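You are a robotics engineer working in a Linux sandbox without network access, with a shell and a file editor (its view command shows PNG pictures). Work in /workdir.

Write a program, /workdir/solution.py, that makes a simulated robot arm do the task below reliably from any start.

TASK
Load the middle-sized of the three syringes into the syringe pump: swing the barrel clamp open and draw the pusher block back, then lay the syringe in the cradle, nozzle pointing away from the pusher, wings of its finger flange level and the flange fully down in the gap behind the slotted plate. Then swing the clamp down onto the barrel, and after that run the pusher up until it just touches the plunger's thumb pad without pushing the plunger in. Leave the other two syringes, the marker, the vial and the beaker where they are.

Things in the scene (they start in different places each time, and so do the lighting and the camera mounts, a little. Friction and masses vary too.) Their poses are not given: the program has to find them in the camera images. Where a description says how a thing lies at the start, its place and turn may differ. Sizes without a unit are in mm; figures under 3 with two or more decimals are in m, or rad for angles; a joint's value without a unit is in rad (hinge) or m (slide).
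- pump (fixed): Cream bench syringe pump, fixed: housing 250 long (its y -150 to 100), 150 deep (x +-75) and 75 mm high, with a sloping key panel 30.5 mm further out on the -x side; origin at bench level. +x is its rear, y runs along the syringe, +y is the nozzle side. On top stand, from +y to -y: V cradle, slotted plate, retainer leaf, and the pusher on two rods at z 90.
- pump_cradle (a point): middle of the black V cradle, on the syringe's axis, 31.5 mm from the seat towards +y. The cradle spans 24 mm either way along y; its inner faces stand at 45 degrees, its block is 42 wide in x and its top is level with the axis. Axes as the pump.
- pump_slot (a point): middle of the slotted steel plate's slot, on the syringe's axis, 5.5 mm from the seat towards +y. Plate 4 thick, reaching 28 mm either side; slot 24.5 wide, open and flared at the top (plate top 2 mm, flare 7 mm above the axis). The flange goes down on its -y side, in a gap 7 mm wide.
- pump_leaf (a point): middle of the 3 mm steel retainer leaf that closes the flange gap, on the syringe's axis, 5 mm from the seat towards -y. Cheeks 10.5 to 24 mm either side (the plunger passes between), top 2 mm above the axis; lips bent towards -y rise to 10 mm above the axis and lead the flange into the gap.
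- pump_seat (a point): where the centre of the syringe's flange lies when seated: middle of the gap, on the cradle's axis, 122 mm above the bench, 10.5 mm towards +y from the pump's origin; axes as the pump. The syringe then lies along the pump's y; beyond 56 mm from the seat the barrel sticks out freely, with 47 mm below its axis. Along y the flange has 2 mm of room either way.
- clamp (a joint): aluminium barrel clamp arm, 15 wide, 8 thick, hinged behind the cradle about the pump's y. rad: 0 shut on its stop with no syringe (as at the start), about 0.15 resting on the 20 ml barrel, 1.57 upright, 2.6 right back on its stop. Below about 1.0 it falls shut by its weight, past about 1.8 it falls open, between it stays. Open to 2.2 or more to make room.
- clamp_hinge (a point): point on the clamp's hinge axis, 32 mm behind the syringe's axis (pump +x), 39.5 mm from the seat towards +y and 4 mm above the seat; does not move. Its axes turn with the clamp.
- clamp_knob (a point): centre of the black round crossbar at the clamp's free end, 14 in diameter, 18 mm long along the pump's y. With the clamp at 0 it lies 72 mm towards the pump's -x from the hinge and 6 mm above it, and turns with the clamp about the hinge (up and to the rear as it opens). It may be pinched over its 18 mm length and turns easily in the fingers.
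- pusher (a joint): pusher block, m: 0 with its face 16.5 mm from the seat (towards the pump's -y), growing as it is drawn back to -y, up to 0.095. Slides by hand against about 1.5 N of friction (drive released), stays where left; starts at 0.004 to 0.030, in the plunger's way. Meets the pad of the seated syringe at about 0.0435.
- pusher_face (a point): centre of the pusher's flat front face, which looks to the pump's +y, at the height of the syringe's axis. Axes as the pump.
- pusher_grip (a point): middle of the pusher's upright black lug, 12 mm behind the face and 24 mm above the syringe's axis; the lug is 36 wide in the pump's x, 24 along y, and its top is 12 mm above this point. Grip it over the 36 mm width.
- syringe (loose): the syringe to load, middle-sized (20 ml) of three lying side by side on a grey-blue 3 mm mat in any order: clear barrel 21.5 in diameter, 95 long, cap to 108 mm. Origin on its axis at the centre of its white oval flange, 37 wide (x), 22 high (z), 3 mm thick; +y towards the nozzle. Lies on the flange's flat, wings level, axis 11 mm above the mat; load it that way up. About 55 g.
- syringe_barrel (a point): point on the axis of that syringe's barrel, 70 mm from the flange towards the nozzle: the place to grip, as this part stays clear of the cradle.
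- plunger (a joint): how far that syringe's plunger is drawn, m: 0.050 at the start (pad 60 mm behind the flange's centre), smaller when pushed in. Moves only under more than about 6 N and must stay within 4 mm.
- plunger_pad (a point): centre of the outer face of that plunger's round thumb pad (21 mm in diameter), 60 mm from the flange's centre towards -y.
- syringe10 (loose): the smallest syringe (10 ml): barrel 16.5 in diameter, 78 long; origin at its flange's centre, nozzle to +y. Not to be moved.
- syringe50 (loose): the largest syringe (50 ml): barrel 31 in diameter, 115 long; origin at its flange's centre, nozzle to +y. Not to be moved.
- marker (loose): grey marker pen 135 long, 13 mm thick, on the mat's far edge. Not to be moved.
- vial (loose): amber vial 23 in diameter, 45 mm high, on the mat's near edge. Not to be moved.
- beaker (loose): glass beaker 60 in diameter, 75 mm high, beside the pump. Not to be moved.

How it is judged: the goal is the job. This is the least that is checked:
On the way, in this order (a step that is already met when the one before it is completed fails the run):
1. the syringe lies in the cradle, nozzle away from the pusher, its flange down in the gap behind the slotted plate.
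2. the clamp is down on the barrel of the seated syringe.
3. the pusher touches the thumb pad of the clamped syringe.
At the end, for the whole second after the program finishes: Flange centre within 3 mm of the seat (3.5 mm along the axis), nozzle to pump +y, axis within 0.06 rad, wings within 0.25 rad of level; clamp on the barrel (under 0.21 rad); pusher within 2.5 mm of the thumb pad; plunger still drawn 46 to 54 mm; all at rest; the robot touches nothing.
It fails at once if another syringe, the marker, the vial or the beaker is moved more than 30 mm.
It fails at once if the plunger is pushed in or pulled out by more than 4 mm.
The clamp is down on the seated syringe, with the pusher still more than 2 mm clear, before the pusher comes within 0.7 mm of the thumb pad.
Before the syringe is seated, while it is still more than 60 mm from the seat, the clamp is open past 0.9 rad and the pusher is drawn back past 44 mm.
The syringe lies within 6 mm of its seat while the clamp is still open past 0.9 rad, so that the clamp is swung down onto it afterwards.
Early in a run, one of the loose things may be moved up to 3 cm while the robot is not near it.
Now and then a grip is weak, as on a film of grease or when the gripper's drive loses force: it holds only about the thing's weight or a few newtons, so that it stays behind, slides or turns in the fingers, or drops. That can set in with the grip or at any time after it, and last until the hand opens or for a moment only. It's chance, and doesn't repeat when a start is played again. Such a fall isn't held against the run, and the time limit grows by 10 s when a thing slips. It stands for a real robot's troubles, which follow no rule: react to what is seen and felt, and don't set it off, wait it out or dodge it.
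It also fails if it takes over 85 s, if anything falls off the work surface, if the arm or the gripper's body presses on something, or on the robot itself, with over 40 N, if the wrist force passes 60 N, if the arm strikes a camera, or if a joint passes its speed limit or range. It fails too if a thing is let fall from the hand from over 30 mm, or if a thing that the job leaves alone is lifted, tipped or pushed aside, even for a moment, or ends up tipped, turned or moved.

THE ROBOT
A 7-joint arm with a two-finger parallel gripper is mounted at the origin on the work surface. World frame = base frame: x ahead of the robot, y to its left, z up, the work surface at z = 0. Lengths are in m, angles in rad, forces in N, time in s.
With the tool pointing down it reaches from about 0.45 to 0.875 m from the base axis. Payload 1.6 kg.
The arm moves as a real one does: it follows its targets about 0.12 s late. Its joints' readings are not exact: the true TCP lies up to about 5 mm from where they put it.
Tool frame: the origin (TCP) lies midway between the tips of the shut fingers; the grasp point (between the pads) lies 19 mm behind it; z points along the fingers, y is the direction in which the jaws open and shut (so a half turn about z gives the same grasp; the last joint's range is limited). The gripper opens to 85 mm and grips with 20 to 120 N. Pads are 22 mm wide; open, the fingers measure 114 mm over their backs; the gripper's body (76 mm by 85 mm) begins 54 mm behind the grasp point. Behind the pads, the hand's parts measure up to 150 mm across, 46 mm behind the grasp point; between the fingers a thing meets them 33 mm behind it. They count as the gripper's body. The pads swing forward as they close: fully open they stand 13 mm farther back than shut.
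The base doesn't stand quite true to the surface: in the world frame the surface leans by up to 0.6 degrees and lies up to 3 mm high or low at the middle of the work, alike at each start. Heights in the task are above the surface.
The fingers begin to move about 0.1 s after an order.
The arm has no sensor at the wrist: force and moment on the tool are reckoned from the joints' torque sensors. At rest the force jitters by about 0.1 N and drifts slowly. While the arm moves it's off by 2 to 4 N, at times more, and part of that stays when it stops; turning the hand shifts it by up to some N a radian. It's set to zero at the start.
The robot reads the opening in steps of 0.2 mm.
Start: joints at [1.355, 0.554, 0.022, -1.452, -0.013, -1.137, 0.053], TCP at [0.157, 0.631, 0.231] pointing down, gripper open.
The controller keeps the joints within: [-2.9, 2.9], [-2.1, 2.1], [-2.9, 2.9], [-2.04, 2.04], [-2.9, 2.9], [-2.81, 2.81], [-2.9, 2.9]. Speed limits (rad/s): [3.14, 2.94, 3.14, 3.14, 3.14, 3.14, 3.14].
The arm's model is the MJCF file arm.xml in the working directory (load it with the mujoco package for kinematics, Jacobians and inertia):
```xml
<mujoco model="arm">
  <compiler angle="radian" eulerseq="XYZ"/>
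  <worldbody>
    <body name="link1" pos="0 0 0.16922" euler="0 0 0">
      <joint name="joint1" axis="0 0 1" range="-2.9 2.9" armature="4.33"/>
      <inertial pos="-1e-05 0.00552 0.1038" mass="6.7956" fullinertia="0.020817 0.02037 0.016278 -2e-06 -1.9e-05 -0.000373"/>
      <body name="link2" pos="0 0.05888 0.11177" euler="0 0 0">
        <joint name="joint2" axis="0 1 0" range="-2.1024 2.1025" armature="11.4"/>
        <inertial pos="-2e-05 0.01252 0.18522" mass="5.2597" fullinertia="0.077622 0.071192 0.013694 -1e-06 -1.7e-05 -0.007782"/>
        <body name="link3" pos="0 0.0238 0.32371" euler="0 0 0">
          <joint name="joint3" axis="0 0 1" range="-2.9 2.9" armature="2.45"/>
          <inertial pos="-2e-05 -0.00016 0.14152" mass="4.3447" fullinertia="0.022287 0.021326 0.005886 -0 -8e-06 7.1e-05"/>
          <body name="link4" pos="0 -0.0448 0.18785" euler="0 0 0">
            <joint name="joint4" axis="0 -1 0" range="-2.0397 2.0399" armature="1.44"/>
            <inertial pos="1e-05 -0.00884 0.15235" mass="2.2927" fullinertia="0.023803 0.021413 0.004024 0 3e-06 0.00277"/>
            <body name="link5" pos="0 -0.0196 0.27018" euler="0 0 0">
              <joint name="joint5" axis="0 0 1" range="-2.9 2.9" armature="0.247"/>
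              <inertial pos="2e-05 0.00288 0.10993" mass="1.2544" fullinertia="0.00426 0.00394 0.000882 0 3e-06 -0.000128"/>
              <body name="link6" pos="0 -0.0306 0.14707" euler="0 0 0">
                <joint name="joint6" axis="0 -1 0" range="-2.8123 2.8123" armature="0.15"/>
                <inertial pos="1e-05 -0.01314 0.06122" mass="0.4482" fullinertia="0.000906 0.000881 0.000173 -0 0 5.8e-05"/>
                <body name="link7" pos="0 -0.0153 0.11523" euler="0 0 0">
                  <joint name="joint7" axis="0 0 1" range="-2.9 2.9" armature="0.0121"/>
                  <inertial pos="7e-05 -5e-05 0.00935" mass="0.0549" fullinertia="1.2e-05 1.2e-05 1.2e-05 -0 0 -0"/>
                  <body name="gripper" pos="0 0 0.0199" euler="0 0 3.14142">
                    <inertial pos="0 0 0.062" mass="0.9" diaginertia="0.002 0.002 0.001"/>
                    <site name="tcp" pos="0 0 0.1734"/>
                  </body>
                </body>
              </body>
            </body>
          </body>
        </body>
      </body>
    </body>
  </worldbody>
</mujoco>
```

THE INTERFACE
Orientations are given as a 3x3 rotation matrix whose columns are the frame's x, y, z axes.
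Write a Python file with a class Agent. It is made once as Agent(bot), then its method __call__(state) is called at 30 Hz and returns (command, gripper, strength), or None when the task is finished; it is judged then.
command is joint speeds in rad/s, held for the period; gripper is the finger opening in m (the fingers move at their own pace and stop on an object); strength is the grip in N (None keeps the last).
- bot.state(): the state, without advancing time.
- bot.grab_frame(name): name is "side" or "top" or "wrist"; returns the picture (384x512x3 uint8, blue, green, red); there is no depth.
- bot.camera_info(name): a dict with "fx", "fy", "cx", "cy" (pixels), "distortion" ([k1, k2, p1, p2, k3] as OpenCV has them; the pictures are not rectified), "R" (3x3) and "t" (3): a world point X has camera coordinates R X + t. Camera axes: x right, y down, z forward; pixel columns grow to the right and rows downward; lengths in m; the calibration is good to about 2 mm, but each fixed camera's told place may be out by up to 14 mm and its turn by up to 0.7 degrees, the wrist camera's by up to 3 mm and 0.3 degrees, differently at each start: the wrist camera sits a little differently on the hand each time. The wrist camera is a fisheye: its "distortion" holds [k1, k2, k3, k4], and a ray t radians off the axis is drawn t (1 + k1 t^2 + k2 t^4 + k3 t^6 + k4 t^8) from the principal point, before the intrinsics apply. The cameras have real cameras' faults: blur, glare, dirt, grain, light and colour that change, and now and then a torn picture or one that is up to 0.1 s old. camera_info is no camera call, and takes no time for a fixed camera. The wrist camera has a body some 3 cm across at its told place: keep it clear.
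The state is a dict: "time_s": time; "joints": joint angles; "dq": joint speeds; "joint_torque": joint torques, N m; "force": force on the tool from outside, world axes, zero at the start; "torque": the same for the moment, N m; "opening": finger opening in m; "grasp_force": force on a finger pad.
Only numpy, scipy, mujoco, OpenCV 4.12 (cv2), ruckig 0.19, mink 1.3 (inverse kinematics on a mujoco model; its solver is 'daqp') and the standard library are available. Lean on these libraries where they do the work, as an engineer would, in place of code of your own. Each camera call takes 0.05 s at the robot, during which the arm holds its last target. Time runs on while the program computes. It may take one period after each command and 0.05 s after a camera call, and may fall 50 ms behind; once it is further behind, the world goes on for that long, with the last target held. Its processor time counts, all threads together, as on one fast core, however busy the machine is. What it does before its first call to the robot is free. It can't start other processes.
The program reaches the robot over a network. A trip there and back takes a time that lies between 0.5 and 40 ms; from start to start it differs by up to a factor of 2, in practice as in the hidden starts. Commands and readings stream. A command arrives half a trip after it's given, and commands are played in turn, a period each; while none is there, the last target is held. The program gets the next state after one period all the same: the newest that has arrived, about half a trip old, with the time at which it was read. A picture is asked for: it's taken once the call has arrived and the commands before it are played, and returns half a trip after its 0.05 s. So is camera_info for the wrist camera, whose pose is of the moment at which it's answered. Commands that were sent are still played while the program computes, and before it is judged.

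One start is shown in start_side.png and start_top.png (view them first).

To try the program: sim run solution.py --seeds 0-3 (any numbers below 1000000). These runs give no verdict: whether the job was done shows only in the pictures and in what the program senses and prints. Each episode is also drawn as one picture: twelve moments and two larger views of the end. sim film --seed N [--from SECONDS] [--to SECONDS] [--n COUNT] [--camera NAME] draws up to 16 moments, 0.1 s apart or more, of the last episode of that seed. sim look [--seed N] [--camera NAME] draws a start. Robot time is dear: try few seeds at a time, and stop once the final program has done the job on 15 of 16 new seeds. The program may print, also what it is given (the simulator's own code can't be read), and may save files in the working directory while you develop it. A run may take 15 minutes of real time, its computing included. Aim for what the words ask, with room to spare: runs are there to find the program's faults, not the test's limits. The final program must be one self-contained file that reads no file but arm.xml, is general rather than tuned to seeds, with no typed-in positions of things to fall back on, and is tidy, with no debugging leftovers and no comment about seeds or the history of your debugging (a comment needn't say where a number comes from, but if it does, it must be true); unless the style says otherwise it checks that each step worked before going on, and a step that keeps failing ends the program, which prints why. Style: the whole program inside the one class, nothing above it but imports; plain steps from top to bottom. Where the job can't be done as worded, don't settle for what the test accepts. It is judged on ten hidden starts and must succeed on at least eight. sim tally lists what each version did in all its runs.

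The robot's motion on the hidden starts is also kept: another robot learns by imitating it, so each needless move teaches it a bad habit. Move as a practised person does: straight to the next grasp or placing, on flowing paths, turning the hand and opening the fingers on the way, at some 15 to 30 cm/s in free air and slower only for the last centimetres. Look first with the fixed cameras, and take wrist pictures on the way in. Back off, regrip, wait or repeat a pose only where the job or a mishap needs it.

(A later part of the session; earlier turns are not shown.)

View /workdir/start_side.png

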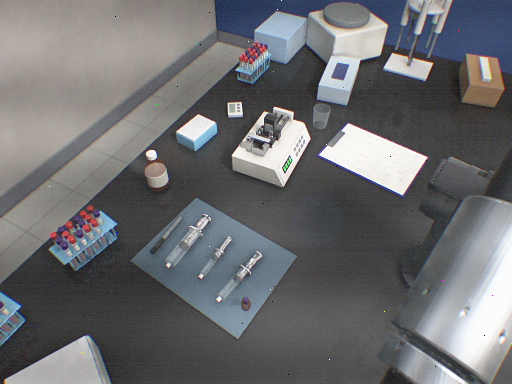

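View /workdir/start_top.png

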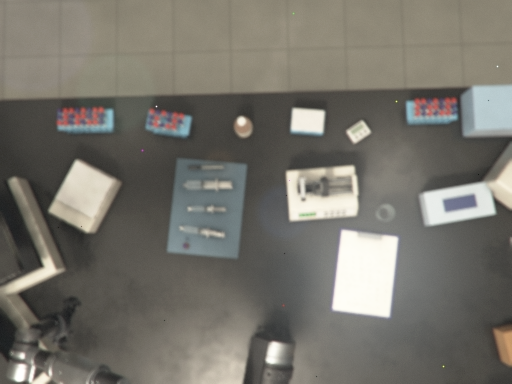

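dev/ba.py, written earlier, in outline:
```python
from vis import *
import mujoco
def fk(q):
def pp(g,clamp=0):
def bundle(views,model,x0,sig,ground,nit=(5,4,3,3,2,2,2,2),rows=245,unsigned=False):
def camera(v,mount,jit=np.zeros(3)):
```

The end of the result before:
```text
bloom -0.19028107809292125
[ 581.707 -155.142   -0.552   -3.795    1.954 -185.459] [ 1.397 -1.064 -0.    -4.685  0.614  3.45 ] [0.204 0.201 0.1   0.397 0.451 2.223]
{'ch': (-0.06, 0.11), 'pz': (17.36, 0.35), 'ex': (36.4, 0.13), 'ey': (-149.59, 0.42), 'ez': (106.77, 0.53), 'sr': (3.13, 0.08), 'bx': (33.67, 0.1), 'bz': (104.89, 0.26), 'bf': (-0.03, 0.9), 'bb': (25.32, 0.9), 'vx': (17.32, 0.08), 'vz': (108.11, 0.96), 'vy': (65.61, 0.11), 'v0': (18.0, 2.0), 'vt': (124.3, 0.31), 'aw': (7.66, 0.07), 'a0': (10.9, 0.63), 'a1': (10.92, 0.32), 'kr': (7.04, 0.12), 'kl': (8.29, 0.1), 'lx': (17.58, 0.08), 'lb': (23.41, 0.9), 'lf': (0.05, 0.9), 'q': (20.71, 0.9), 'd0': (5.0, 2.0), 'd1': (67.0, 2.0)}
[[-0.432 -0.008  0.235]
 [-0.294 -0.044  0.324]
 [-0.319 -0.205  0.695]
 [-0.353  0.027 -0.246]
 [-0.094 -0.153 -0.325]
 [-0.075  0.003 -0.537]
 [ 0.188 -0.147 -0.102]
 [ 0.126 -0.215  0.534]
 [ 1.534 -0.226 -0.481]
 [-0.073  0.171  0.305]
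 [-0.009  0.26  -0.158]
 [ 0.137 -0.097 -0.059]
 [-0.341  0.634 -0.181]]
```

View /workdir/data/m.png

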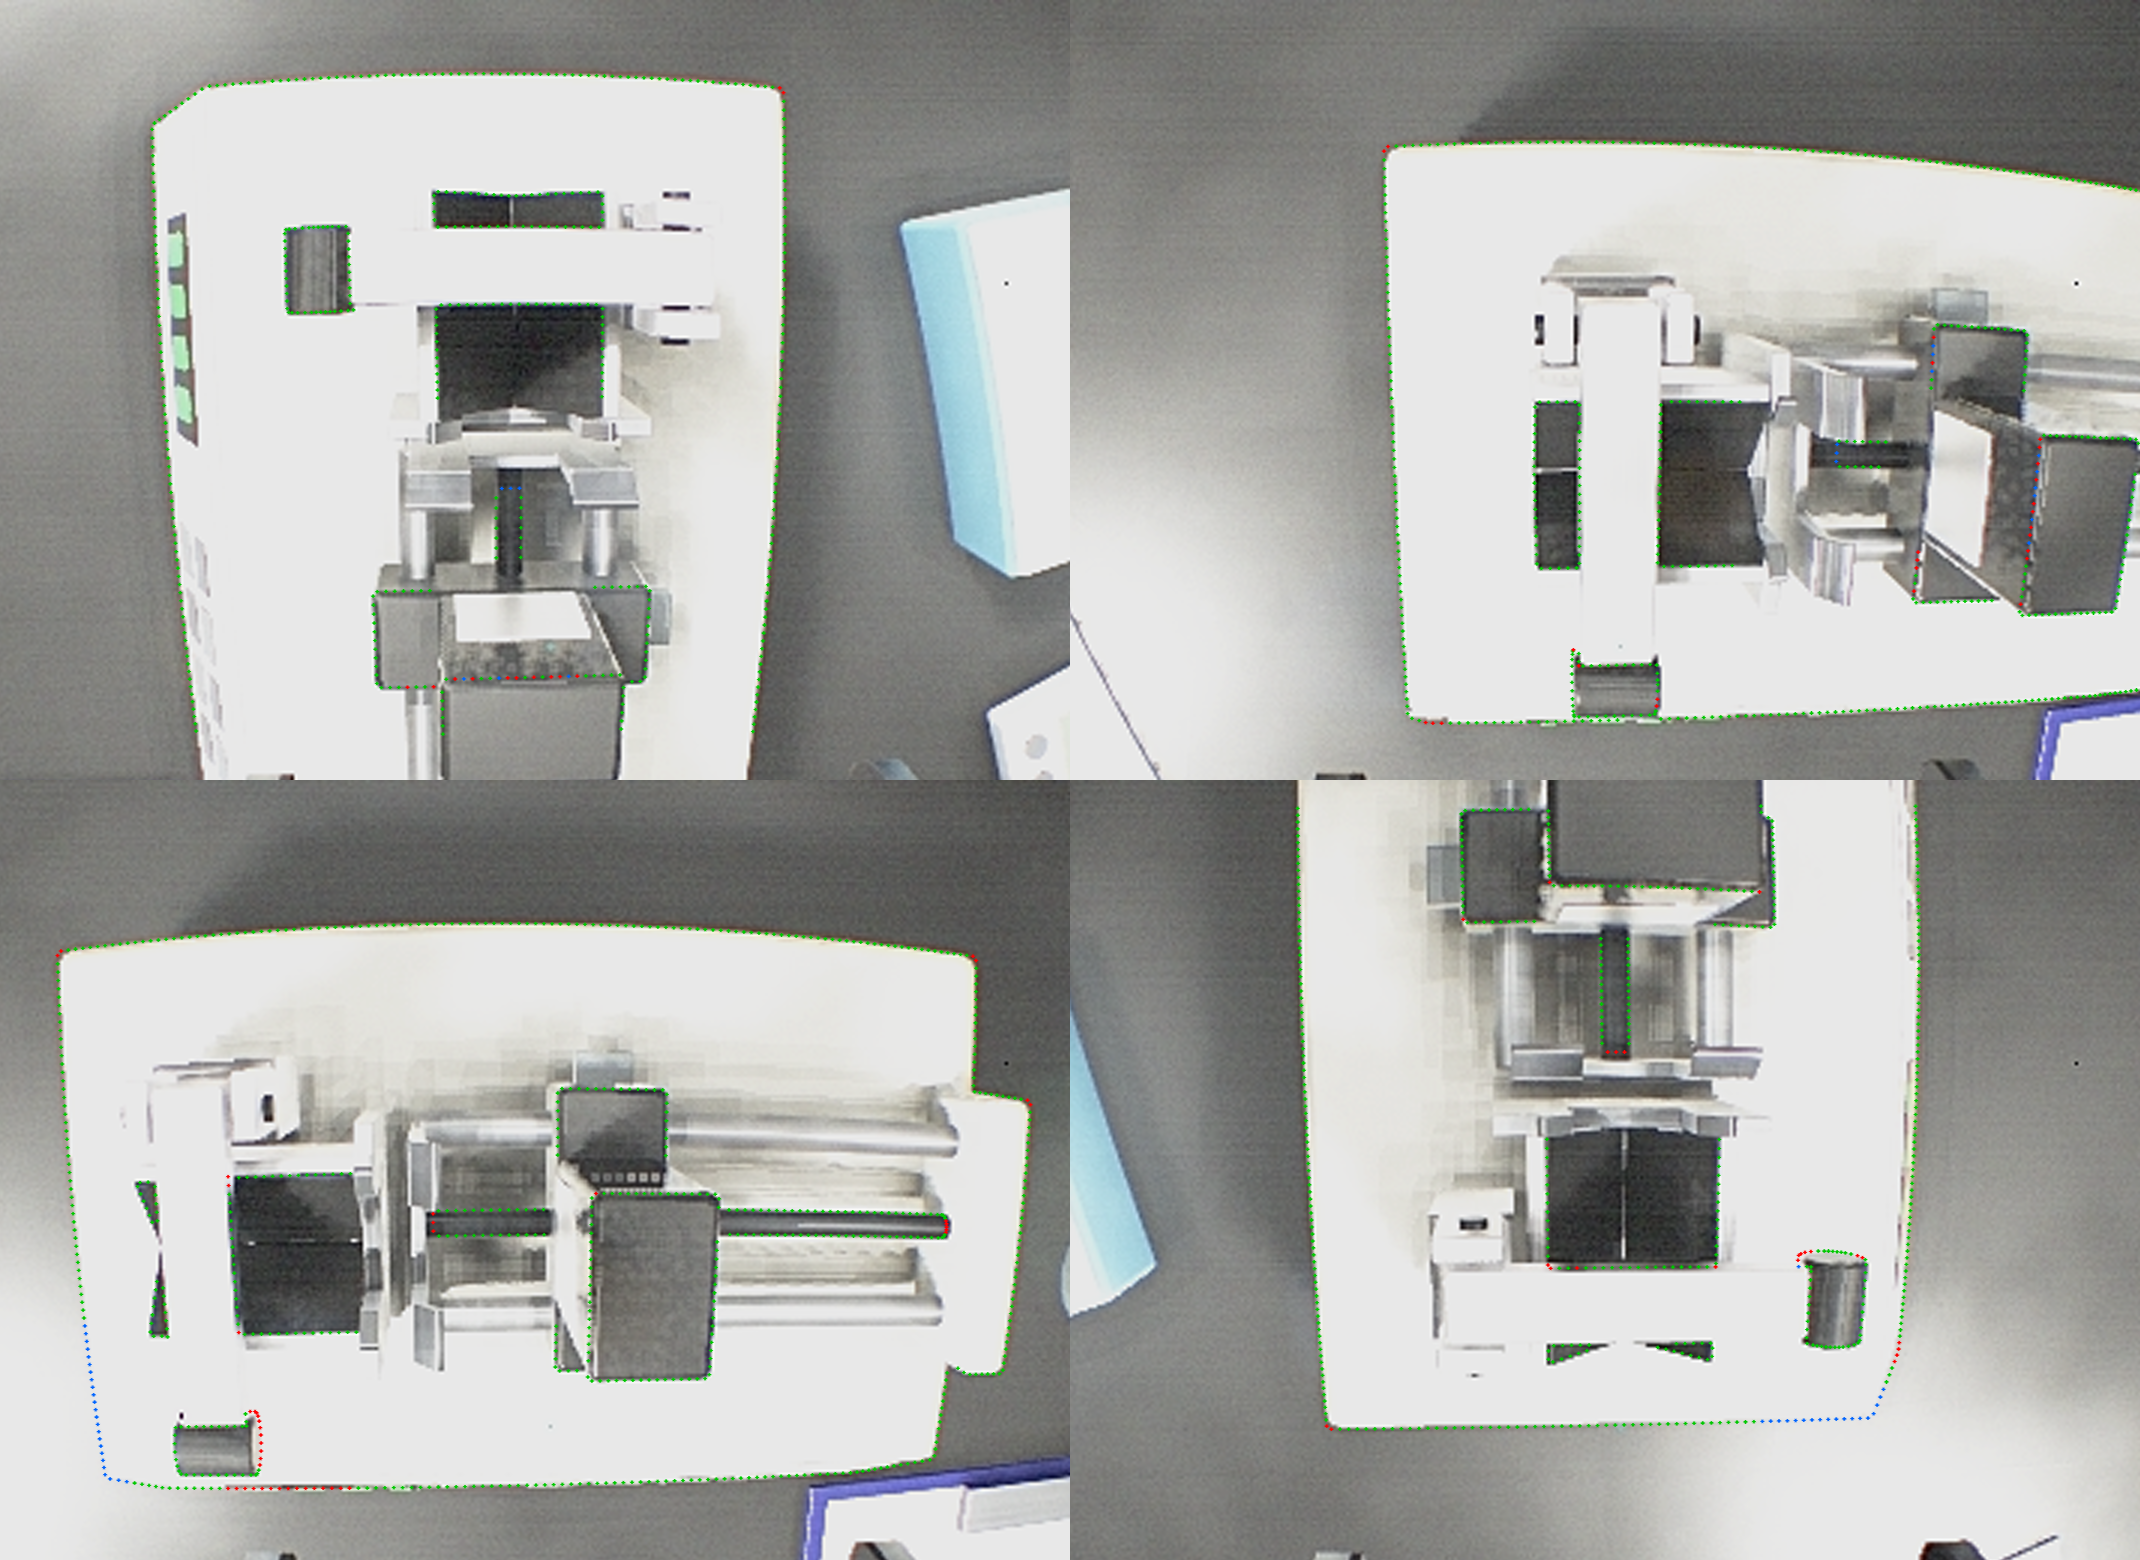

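```bash
cd /workdir; cat > dev/ba2.py <<'E'
from ba import *
S,L=pickle.load(open('data/p1.pkl','rb'))
seeds=[0,1,2,4,6,9,11,12,13,14,15,16]
st=[]
for s in seeds:
    o=pickle.load(open(f'data/s{s}.pkl','rb')); st.append(dict(img=o['wrist'][1],info=o['wrist_info'],st=o['state2'],name=str(s)))
own=[s for s in S if s['name'] in('mat1','mat2','pump1','pump4','pump6','pump10','pump11','g60','g40','g20')]
views=own+st
F0=dict(x0=-11.,x1=11.,gap=0.,th=7.5,tip=0.,c=1.5)
def fingers(g,op):
    tip=np.sqrt(57.5**2-(op/2-5.7)**2)-57.2+g['tip']; c=g['c']; out=[]
    for s in(-1,1):
        y=(s*(op/2+g['gap']),s*(op/2+g['th']))
        out.append((np.vstack([box((g['x0'],g['x1']),y,(tip-c,tip-37)),box((g['x0']+c,g['x1']-c),y,(tip,))]),BLACK))
    return out
K=list(F0)
x0=np.r_[list(F0.values()),np.array([1.4,-1.06,0,-4.7,.6,3.4])/1000,np.zeros(6*11)]
sig=np.r_[np.full(6,2.),np.array([.15,.15,1.5,.3,.3,2])/1000,np.tile(np.array([1.5,1.5,1.5,2.5,2.5,2.5])/1000,11)]
def model(x,k):
    v=views[k]; i=max(0,k-len(own)); T=fk(v['st']['joints'])
    return camera(v,x[6+6*i:][:6]),[(P/1000@T[:3,:3].T+T[:3,3],s) for P,s in fingers(dict(zip(K,x)),v['st']['opening']*1000)]
x,sd,dbg=bundle(views,model,x0,sig,WHITE,nit=(8,8,6,6,4,3,3,2,2),rows=300,unsigned=True)
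print({k:(round(float(a),2),round(float(b),2)) for k,a,b in zip(K,x,sd)}); print(x[6:].reshape(-1,6)*1000)
ims=[draw(s['img'],d,gain=1.6)[690:990,480:1440] for s,d in zip(views,dbg)][6:]
cv2.imwrite('data/m.png',np.vstack([np.hstack(ims[i:i+2]) for i in range(0,16,2)]))
E
python dev/ba2.py
cat > dev/ba3.py <<'E'
from ba import *
S,L=pickle.load(open('data/p1.pkl','rb')); views=[s for s in S if s['name'].startswith('mat')]
Y0=dict(rib=8.4,s0=28.,s1=37.,sr=9.75,cr=5.5,pad=-60.,pt=2.5,m0=19.,dm=6.25,ml=5.5,ms=3.,mz=11.,mx=0.)
CLEAR=(185,175,155)
def sp(g):
    return [(rod((0,95),10.75),CLEAR),(rod((g['pad'],g['s0']),g['rib']),WHITE),(rod((g['s0'],g['s1']),g['sr']),RUBBER),(rod((95,108),g['cr']),WHITE),(rod((-1.5,1.5),18.5,11),WHITE),(rod((g['pad'],g['pad']+g['pt']),10.5),WHITE)]+[(box(g['mx']+np.array([-1,1])*(g['ms'] if k%2 else g['ml']),g['m0']+g['dm']*k+np.array([-.4,.4]),(g['mz'],)),BLACK) for k in range(11)]
K=list(Y0); x0=np.r_[.589,.253,.014,0,0,np.pi+.115,list(Y0.values()),np.zeros(9)]; sig=np.r_[.005,.005,.003,.01,.005,.03,1,1,1,1,1,1,1,1,.1,1,1,1,1,np.full(9,.0004)]
def model(x,k): return camera(views[k],np.array([1.4,-1.06,0,-4.7,.6,3.4])/1000,x[6+len(K)+3*k:][:3]),place(sp(dict(zip(K,x[6:]))),x[:6])
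x,sd,dbg=bundle(views,model,x0,sig,MAT,nit=(5,4,3,3,2,2,2,2),rows=300)
print(x[:6]*1000,{k:(round(float(a),2),round(float(b),2)) for k,a,b in zip(K,x[6:],sd[6:])},x[-9:]*1000)
cv2.imwrite('data/m2.png',np.hstack([draw(s['img'],d,4)[:1200,950:1450] for s,d in zip(views,dbg)]))
E
python dev/ba3.py
```

View /workdir/data/m.png

View /workdir/data/m2.png

```text
bloom 0.0
{'x0': (-10.91, 0.22), 'x1': (10.8, 0.19), 'gap': (0.0, 0.06), 'th': (6.61, 0.08), 'tip': (-0.45, 0.46), 'c': (3.58, 0.13)}
[[ 1.363 -1.254  0.478 -4.53   0.607  3.377]
 [ 0.829  1.868 -0.126 -1.31   0.679  0.433]
 [ 1.97  -0.427 -0.922  0.312  0.891 -0.446]
 [-0.675 -0.113 -2.765 -1.703 -0.396  2.079]
 [-0.28  -0.904  1.438 -0.772  0.572  1.755]
 [-0.199 -1.122 -0.033  0.422  0.094 -0.008]
 [ 2.093 -0.742 -1.255  0.184  0.625 -0.104]
 [-1.211  0.195  1.027 -0.292  0.451  0.316]
 [-0.188 -1.327  0.719  0.766  0.409  0.661]
 [ 1.051 -0.724 -0.362 -0.43   0.885  0.785]
 [-0.821  2.552  1.125 -0.916  0.793 -0.18 ]
 [ 1.213  0.501  0.929  0.08   1.021 -0.443]]
bloom -0.21458271994263367
[ 589.923  254.363   15.664   13.599   -0.395 3261.929] {'rib': (8.09, 0.06), 's0': (29.45, 0.35), 's1': (37.39, 0.29), 'sr': (9.14, 0.18), 'cr': (5.94, 0.18), 'pad': (-60.52, 0.36), 'pt': (2.03, 0.43), 'm0': (23.27, 0.28), 'dm': (6.03, 0.04), 'ml': (5.01, 0.4), 'ms': (2.83, 0.35), 'mz': (11.1, 0.86), 'mx': (2.07, 0.32)} [-0.195  0.13  -0.129  0.194 -0.042  0.069 -0.005 -0.097  0.031]
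```

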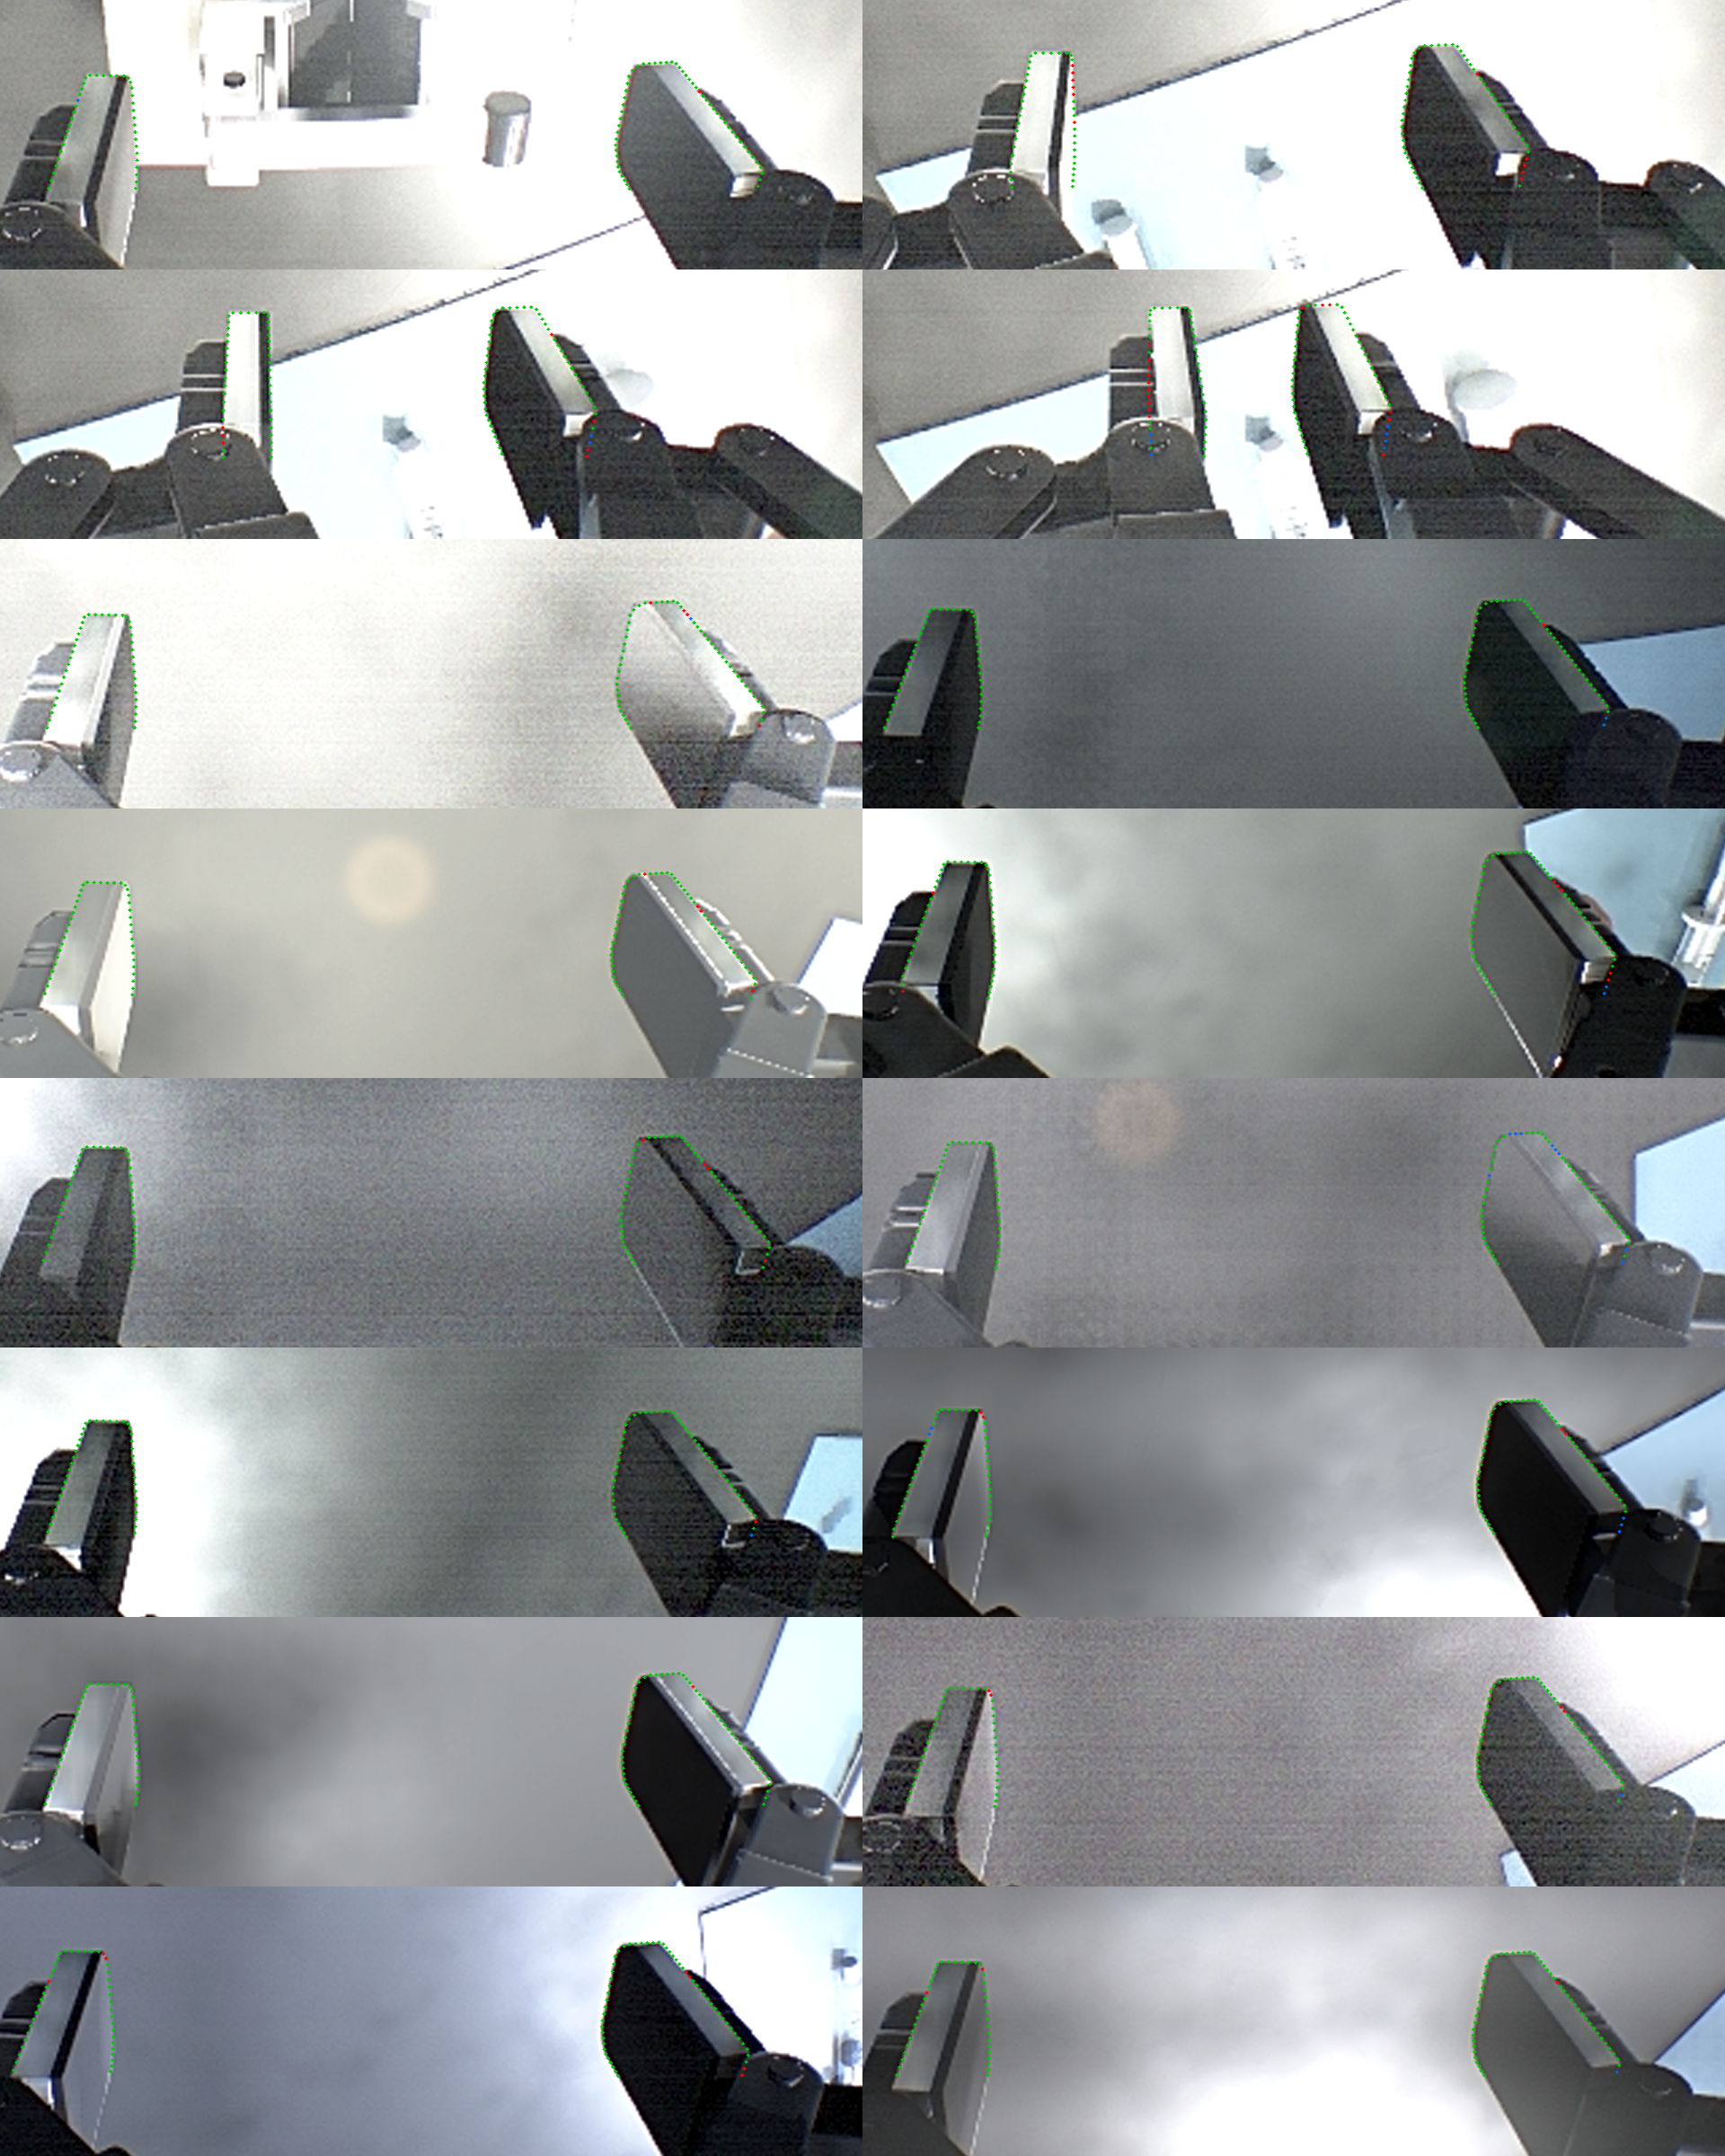

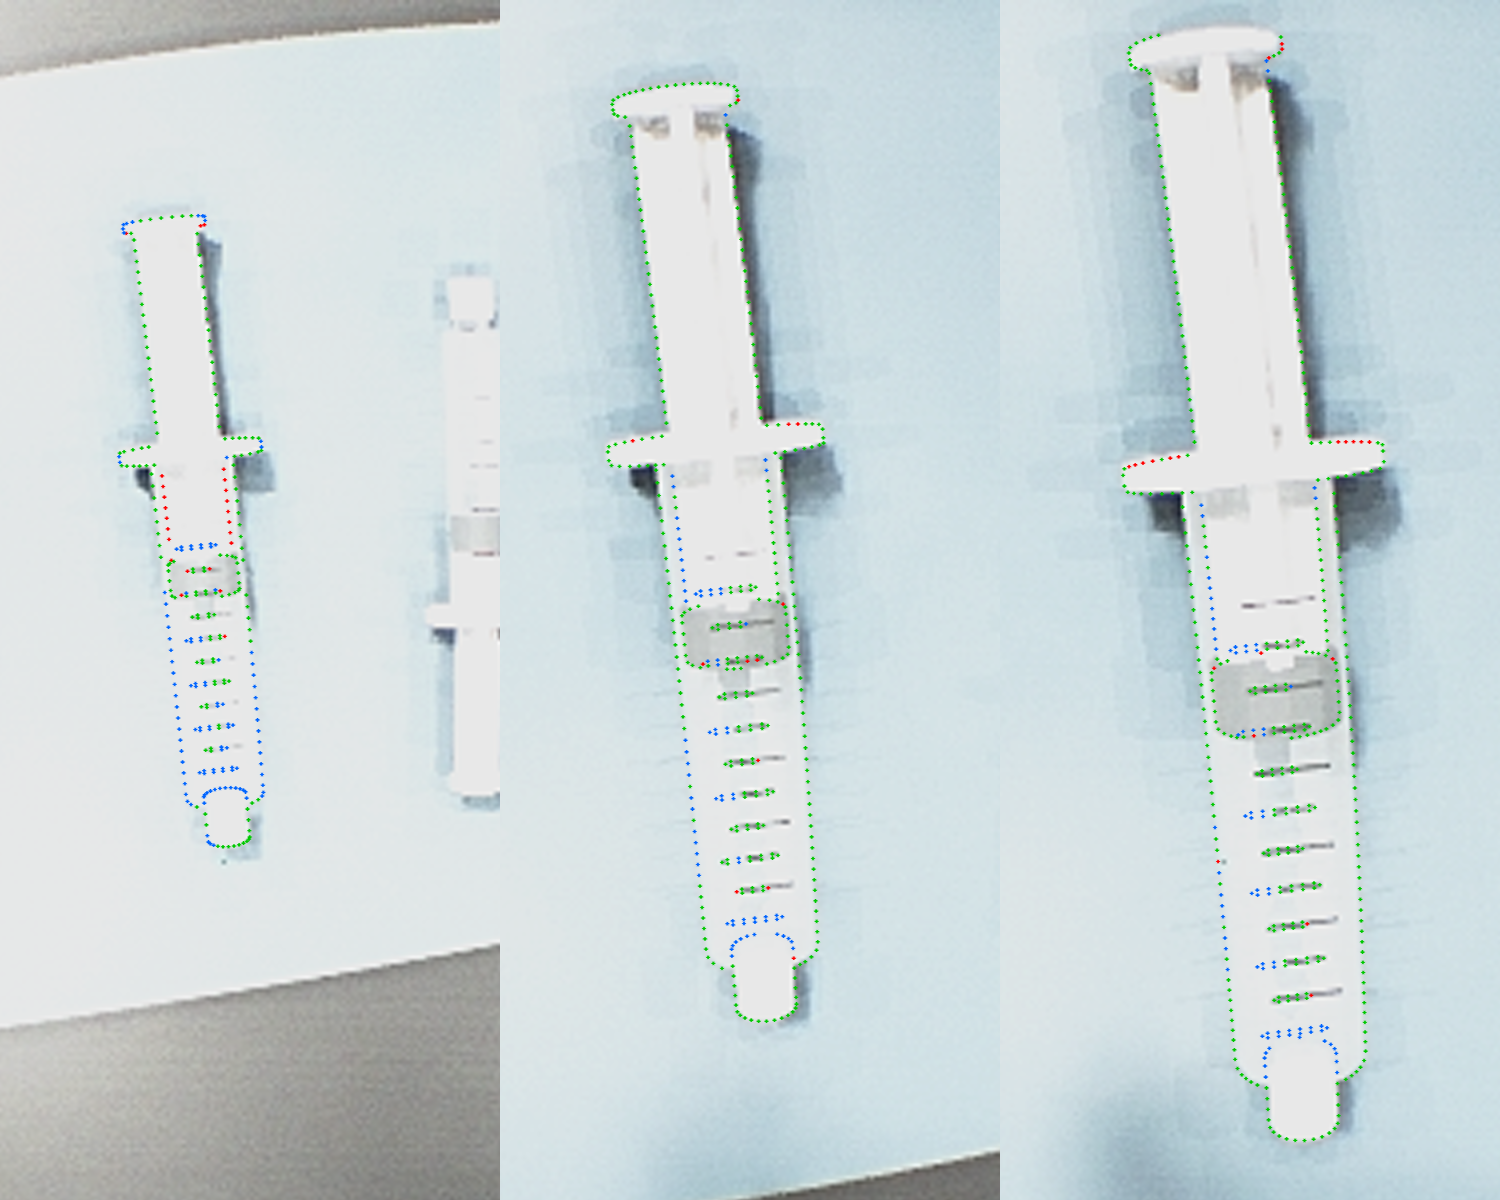

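```bash
cd /workdir; sed -i 's/m0=19.,dm=6.25/m0=17.5,dm=6.03/; s/mx=0.)/mx=0.,ft=1.5,L=95.,ce=108.)/; s/rod((0,95),10.75)/rod((0,g["L"]),10.75)/; s/rod((95,108)/rod((g["L"],g["ce"])/; s/rod((-1.5,1.5),18.5/rod((-g["ft"],g["ft"]),18.5/; s/.1,1,1,1,1,np.full/.1,1,1,1,1,1,1,1,np.full/; s/x0=np.r_\[.589,.253,.014,0,0,np.pi+.115/x0=np.r_[.590,.2548,.0157,0.01,0,3.262/' dev/ba3.py; python dev/ba3.py
cat > dev/t4.py <<'E'
from ba import *
from scipy.optimize import least_squares
from scipy import signal
S,L=pickle.load(open('data/p1.pkl','rb'))
t=np.array([l[0]['time_s'] for l in L]); qm=np.array([l[0]['joints'] for l in L]); qc=np.array([l[1] for l in L])
n=60
print(t[:5], np.diff(t)[:70].round(3))
for j in (0,1,3):
  def f(p):
    tt=np.arange(0,2.6,.002); u=np.interp(tt-p[0],t[:70],qc[:70,j]-qc[0,j])
    y=signal.lsim(([1],[p[2]**2,p[1],1]),u,tt)[1]; return np.interp(t[:68],tt,y)-(qm[:68,j]-qm[0,j])
  r=least_squares(f,[.02,.1,.04]); print(j,r.x,abs(r.fun).max())
for z in (.005,.1,.2):
  for r in (.45,.47,.49,.5):
    def g(q):
        T=fk([q[0],q[1],0,q[2],0,q[3],0]); return np.r_[T[:3,3]-[r,0,z],T[0,2]]
    print(z,r,least_squares(g,[0,.5,-1.8,-.8]).x)
for s in S: print(s['name'],(fk(s['st']['joints'])[:3,3]-s['pose'][:3])*1000)
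E
python dev/t4.py
```

```text
bloom -0.26943791223876934
[ 589.857  254.777   15.896    8.2     -0.167 3261.494] {'rib': (8.13, 0.07), 's0': (30.0, 0.32), 's1': (37.7, 0.28), 'sr': (9.1, 0.18), 'cr': (5.89, 0.18), 'pad': (-60.13, 0.33), 'pt': (2.03, 0.43), 'm0': (17.84, 0.25), 'dm': (5.99, 0.04), 'ml': (5.11, 0.23), 'ms': (2.71, 0.25), 'mz': (10.92, 0.85), 'mx': (-0.14, 0.21), 'ft': (2.06, 0.12), 'L': (94.76, 0.5), 'ce': (108.24, 0.52)} [-0.2    0.15  -0.144  0.197 -0.043  0.073  0.004 -0.107  0.067]
[0.    0.033 0.067 0.1   0.133] [0.033 0.033 0.033 0.033 0.033 0.033 0.033 0.033 0.033 0.033 0.033 0.033 0.033 0.033 0.033 0.033 0.033 0.033 0.033 0.033 0.033 0.033 0.033 0.033 0.033 0.033 0.033 0.033 0.033 0.033 0.033 0.033 0.033
 0.033 0.033 0.033 0.033 0.033 0.033 0.033 0.033 0.033 0.033 0.033 0.033 0.033 0.033 0.033 0.033 0.033 0.033 0.033 0.033 0.033 0.033 0.033 0.033 0.033 0.033 0.033 0.033 0.033 0.033 0.033 0.033 0.033
 0.033 0.033 0.033 0.033]
0 [ 0.084  0.033 -0.002] 0.0012158057151066544
1 [-0.155  0.248  0.207] 0.0013590480498941702
3 [0.08  0.041 0.016] 0.001259150175860535
0.005 0.45 [ 0.061  0.61  -2.148 -0.384]
0.005 0.47 [ 0.059  0.628 -2.097 -0.417]
0.005 0.49 [ 0.056  0.646 -2.046 -0.449]
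0.005 0.5 [ 0.055  0.656 -2.02  -0.465]
0.1 0.45 [ 0.061  0.417 -2.106 -0.618]
0.1 0.47 [ 0.059  0.444 -2.057 -0.641]
0.1 0.49 [ 0.056  0.47  -2.007 -0.665]
0.1 0.5 [ 0.055  0.484 -1.981 -0.677]
0.2 0.45 [ 0.061  0.255 -2.012 -0.875]
0.2 0.47 [ 0.059  0.288 -1.965 -0.889]
0.2 0.49 [ 0.056  0.321 -1.917 -0.904]
0.2 0.5 [ 0.055  0.337 -1.892 -0.913]
mat0 [0.387 0.382 0.486]
mat1 [ 1.207 -0.164  1.299]
mat2 [ 0.684 -0.071  0.149]
pump0 [0.547 0.227 0.556]
pump1 [ 0.549 -0.404  0.285]
pump2 [ 0.285 -0.642  0.431]
pump3 [0.499 0.145 0.245]
pump4 [ 0.61  -0.109  0.302]
pump5 [ 0.623 -0.242  0.14 ]
pump6 [ 0.385 -0.47   0.336]
pump7 [0.919 0.164 0.41 ]
pump8 [ 0.243 -0.038  0.595]
pump9 [ 0.618 -0.24   0.498]
pump10 [ 0.572 -0.13   0.21 ]
pump11 [ 0.464 -0.161  0.331]
pump12 [ 0.437 -0.014  0.594]
g60 [ 0.517 -0.102  0.344]
g40 [ 0.468 -0.102  0.362]
g20 [ 0.567 -0.078  0.424]
g0 [ 0.589 -0.078  0.441]
```

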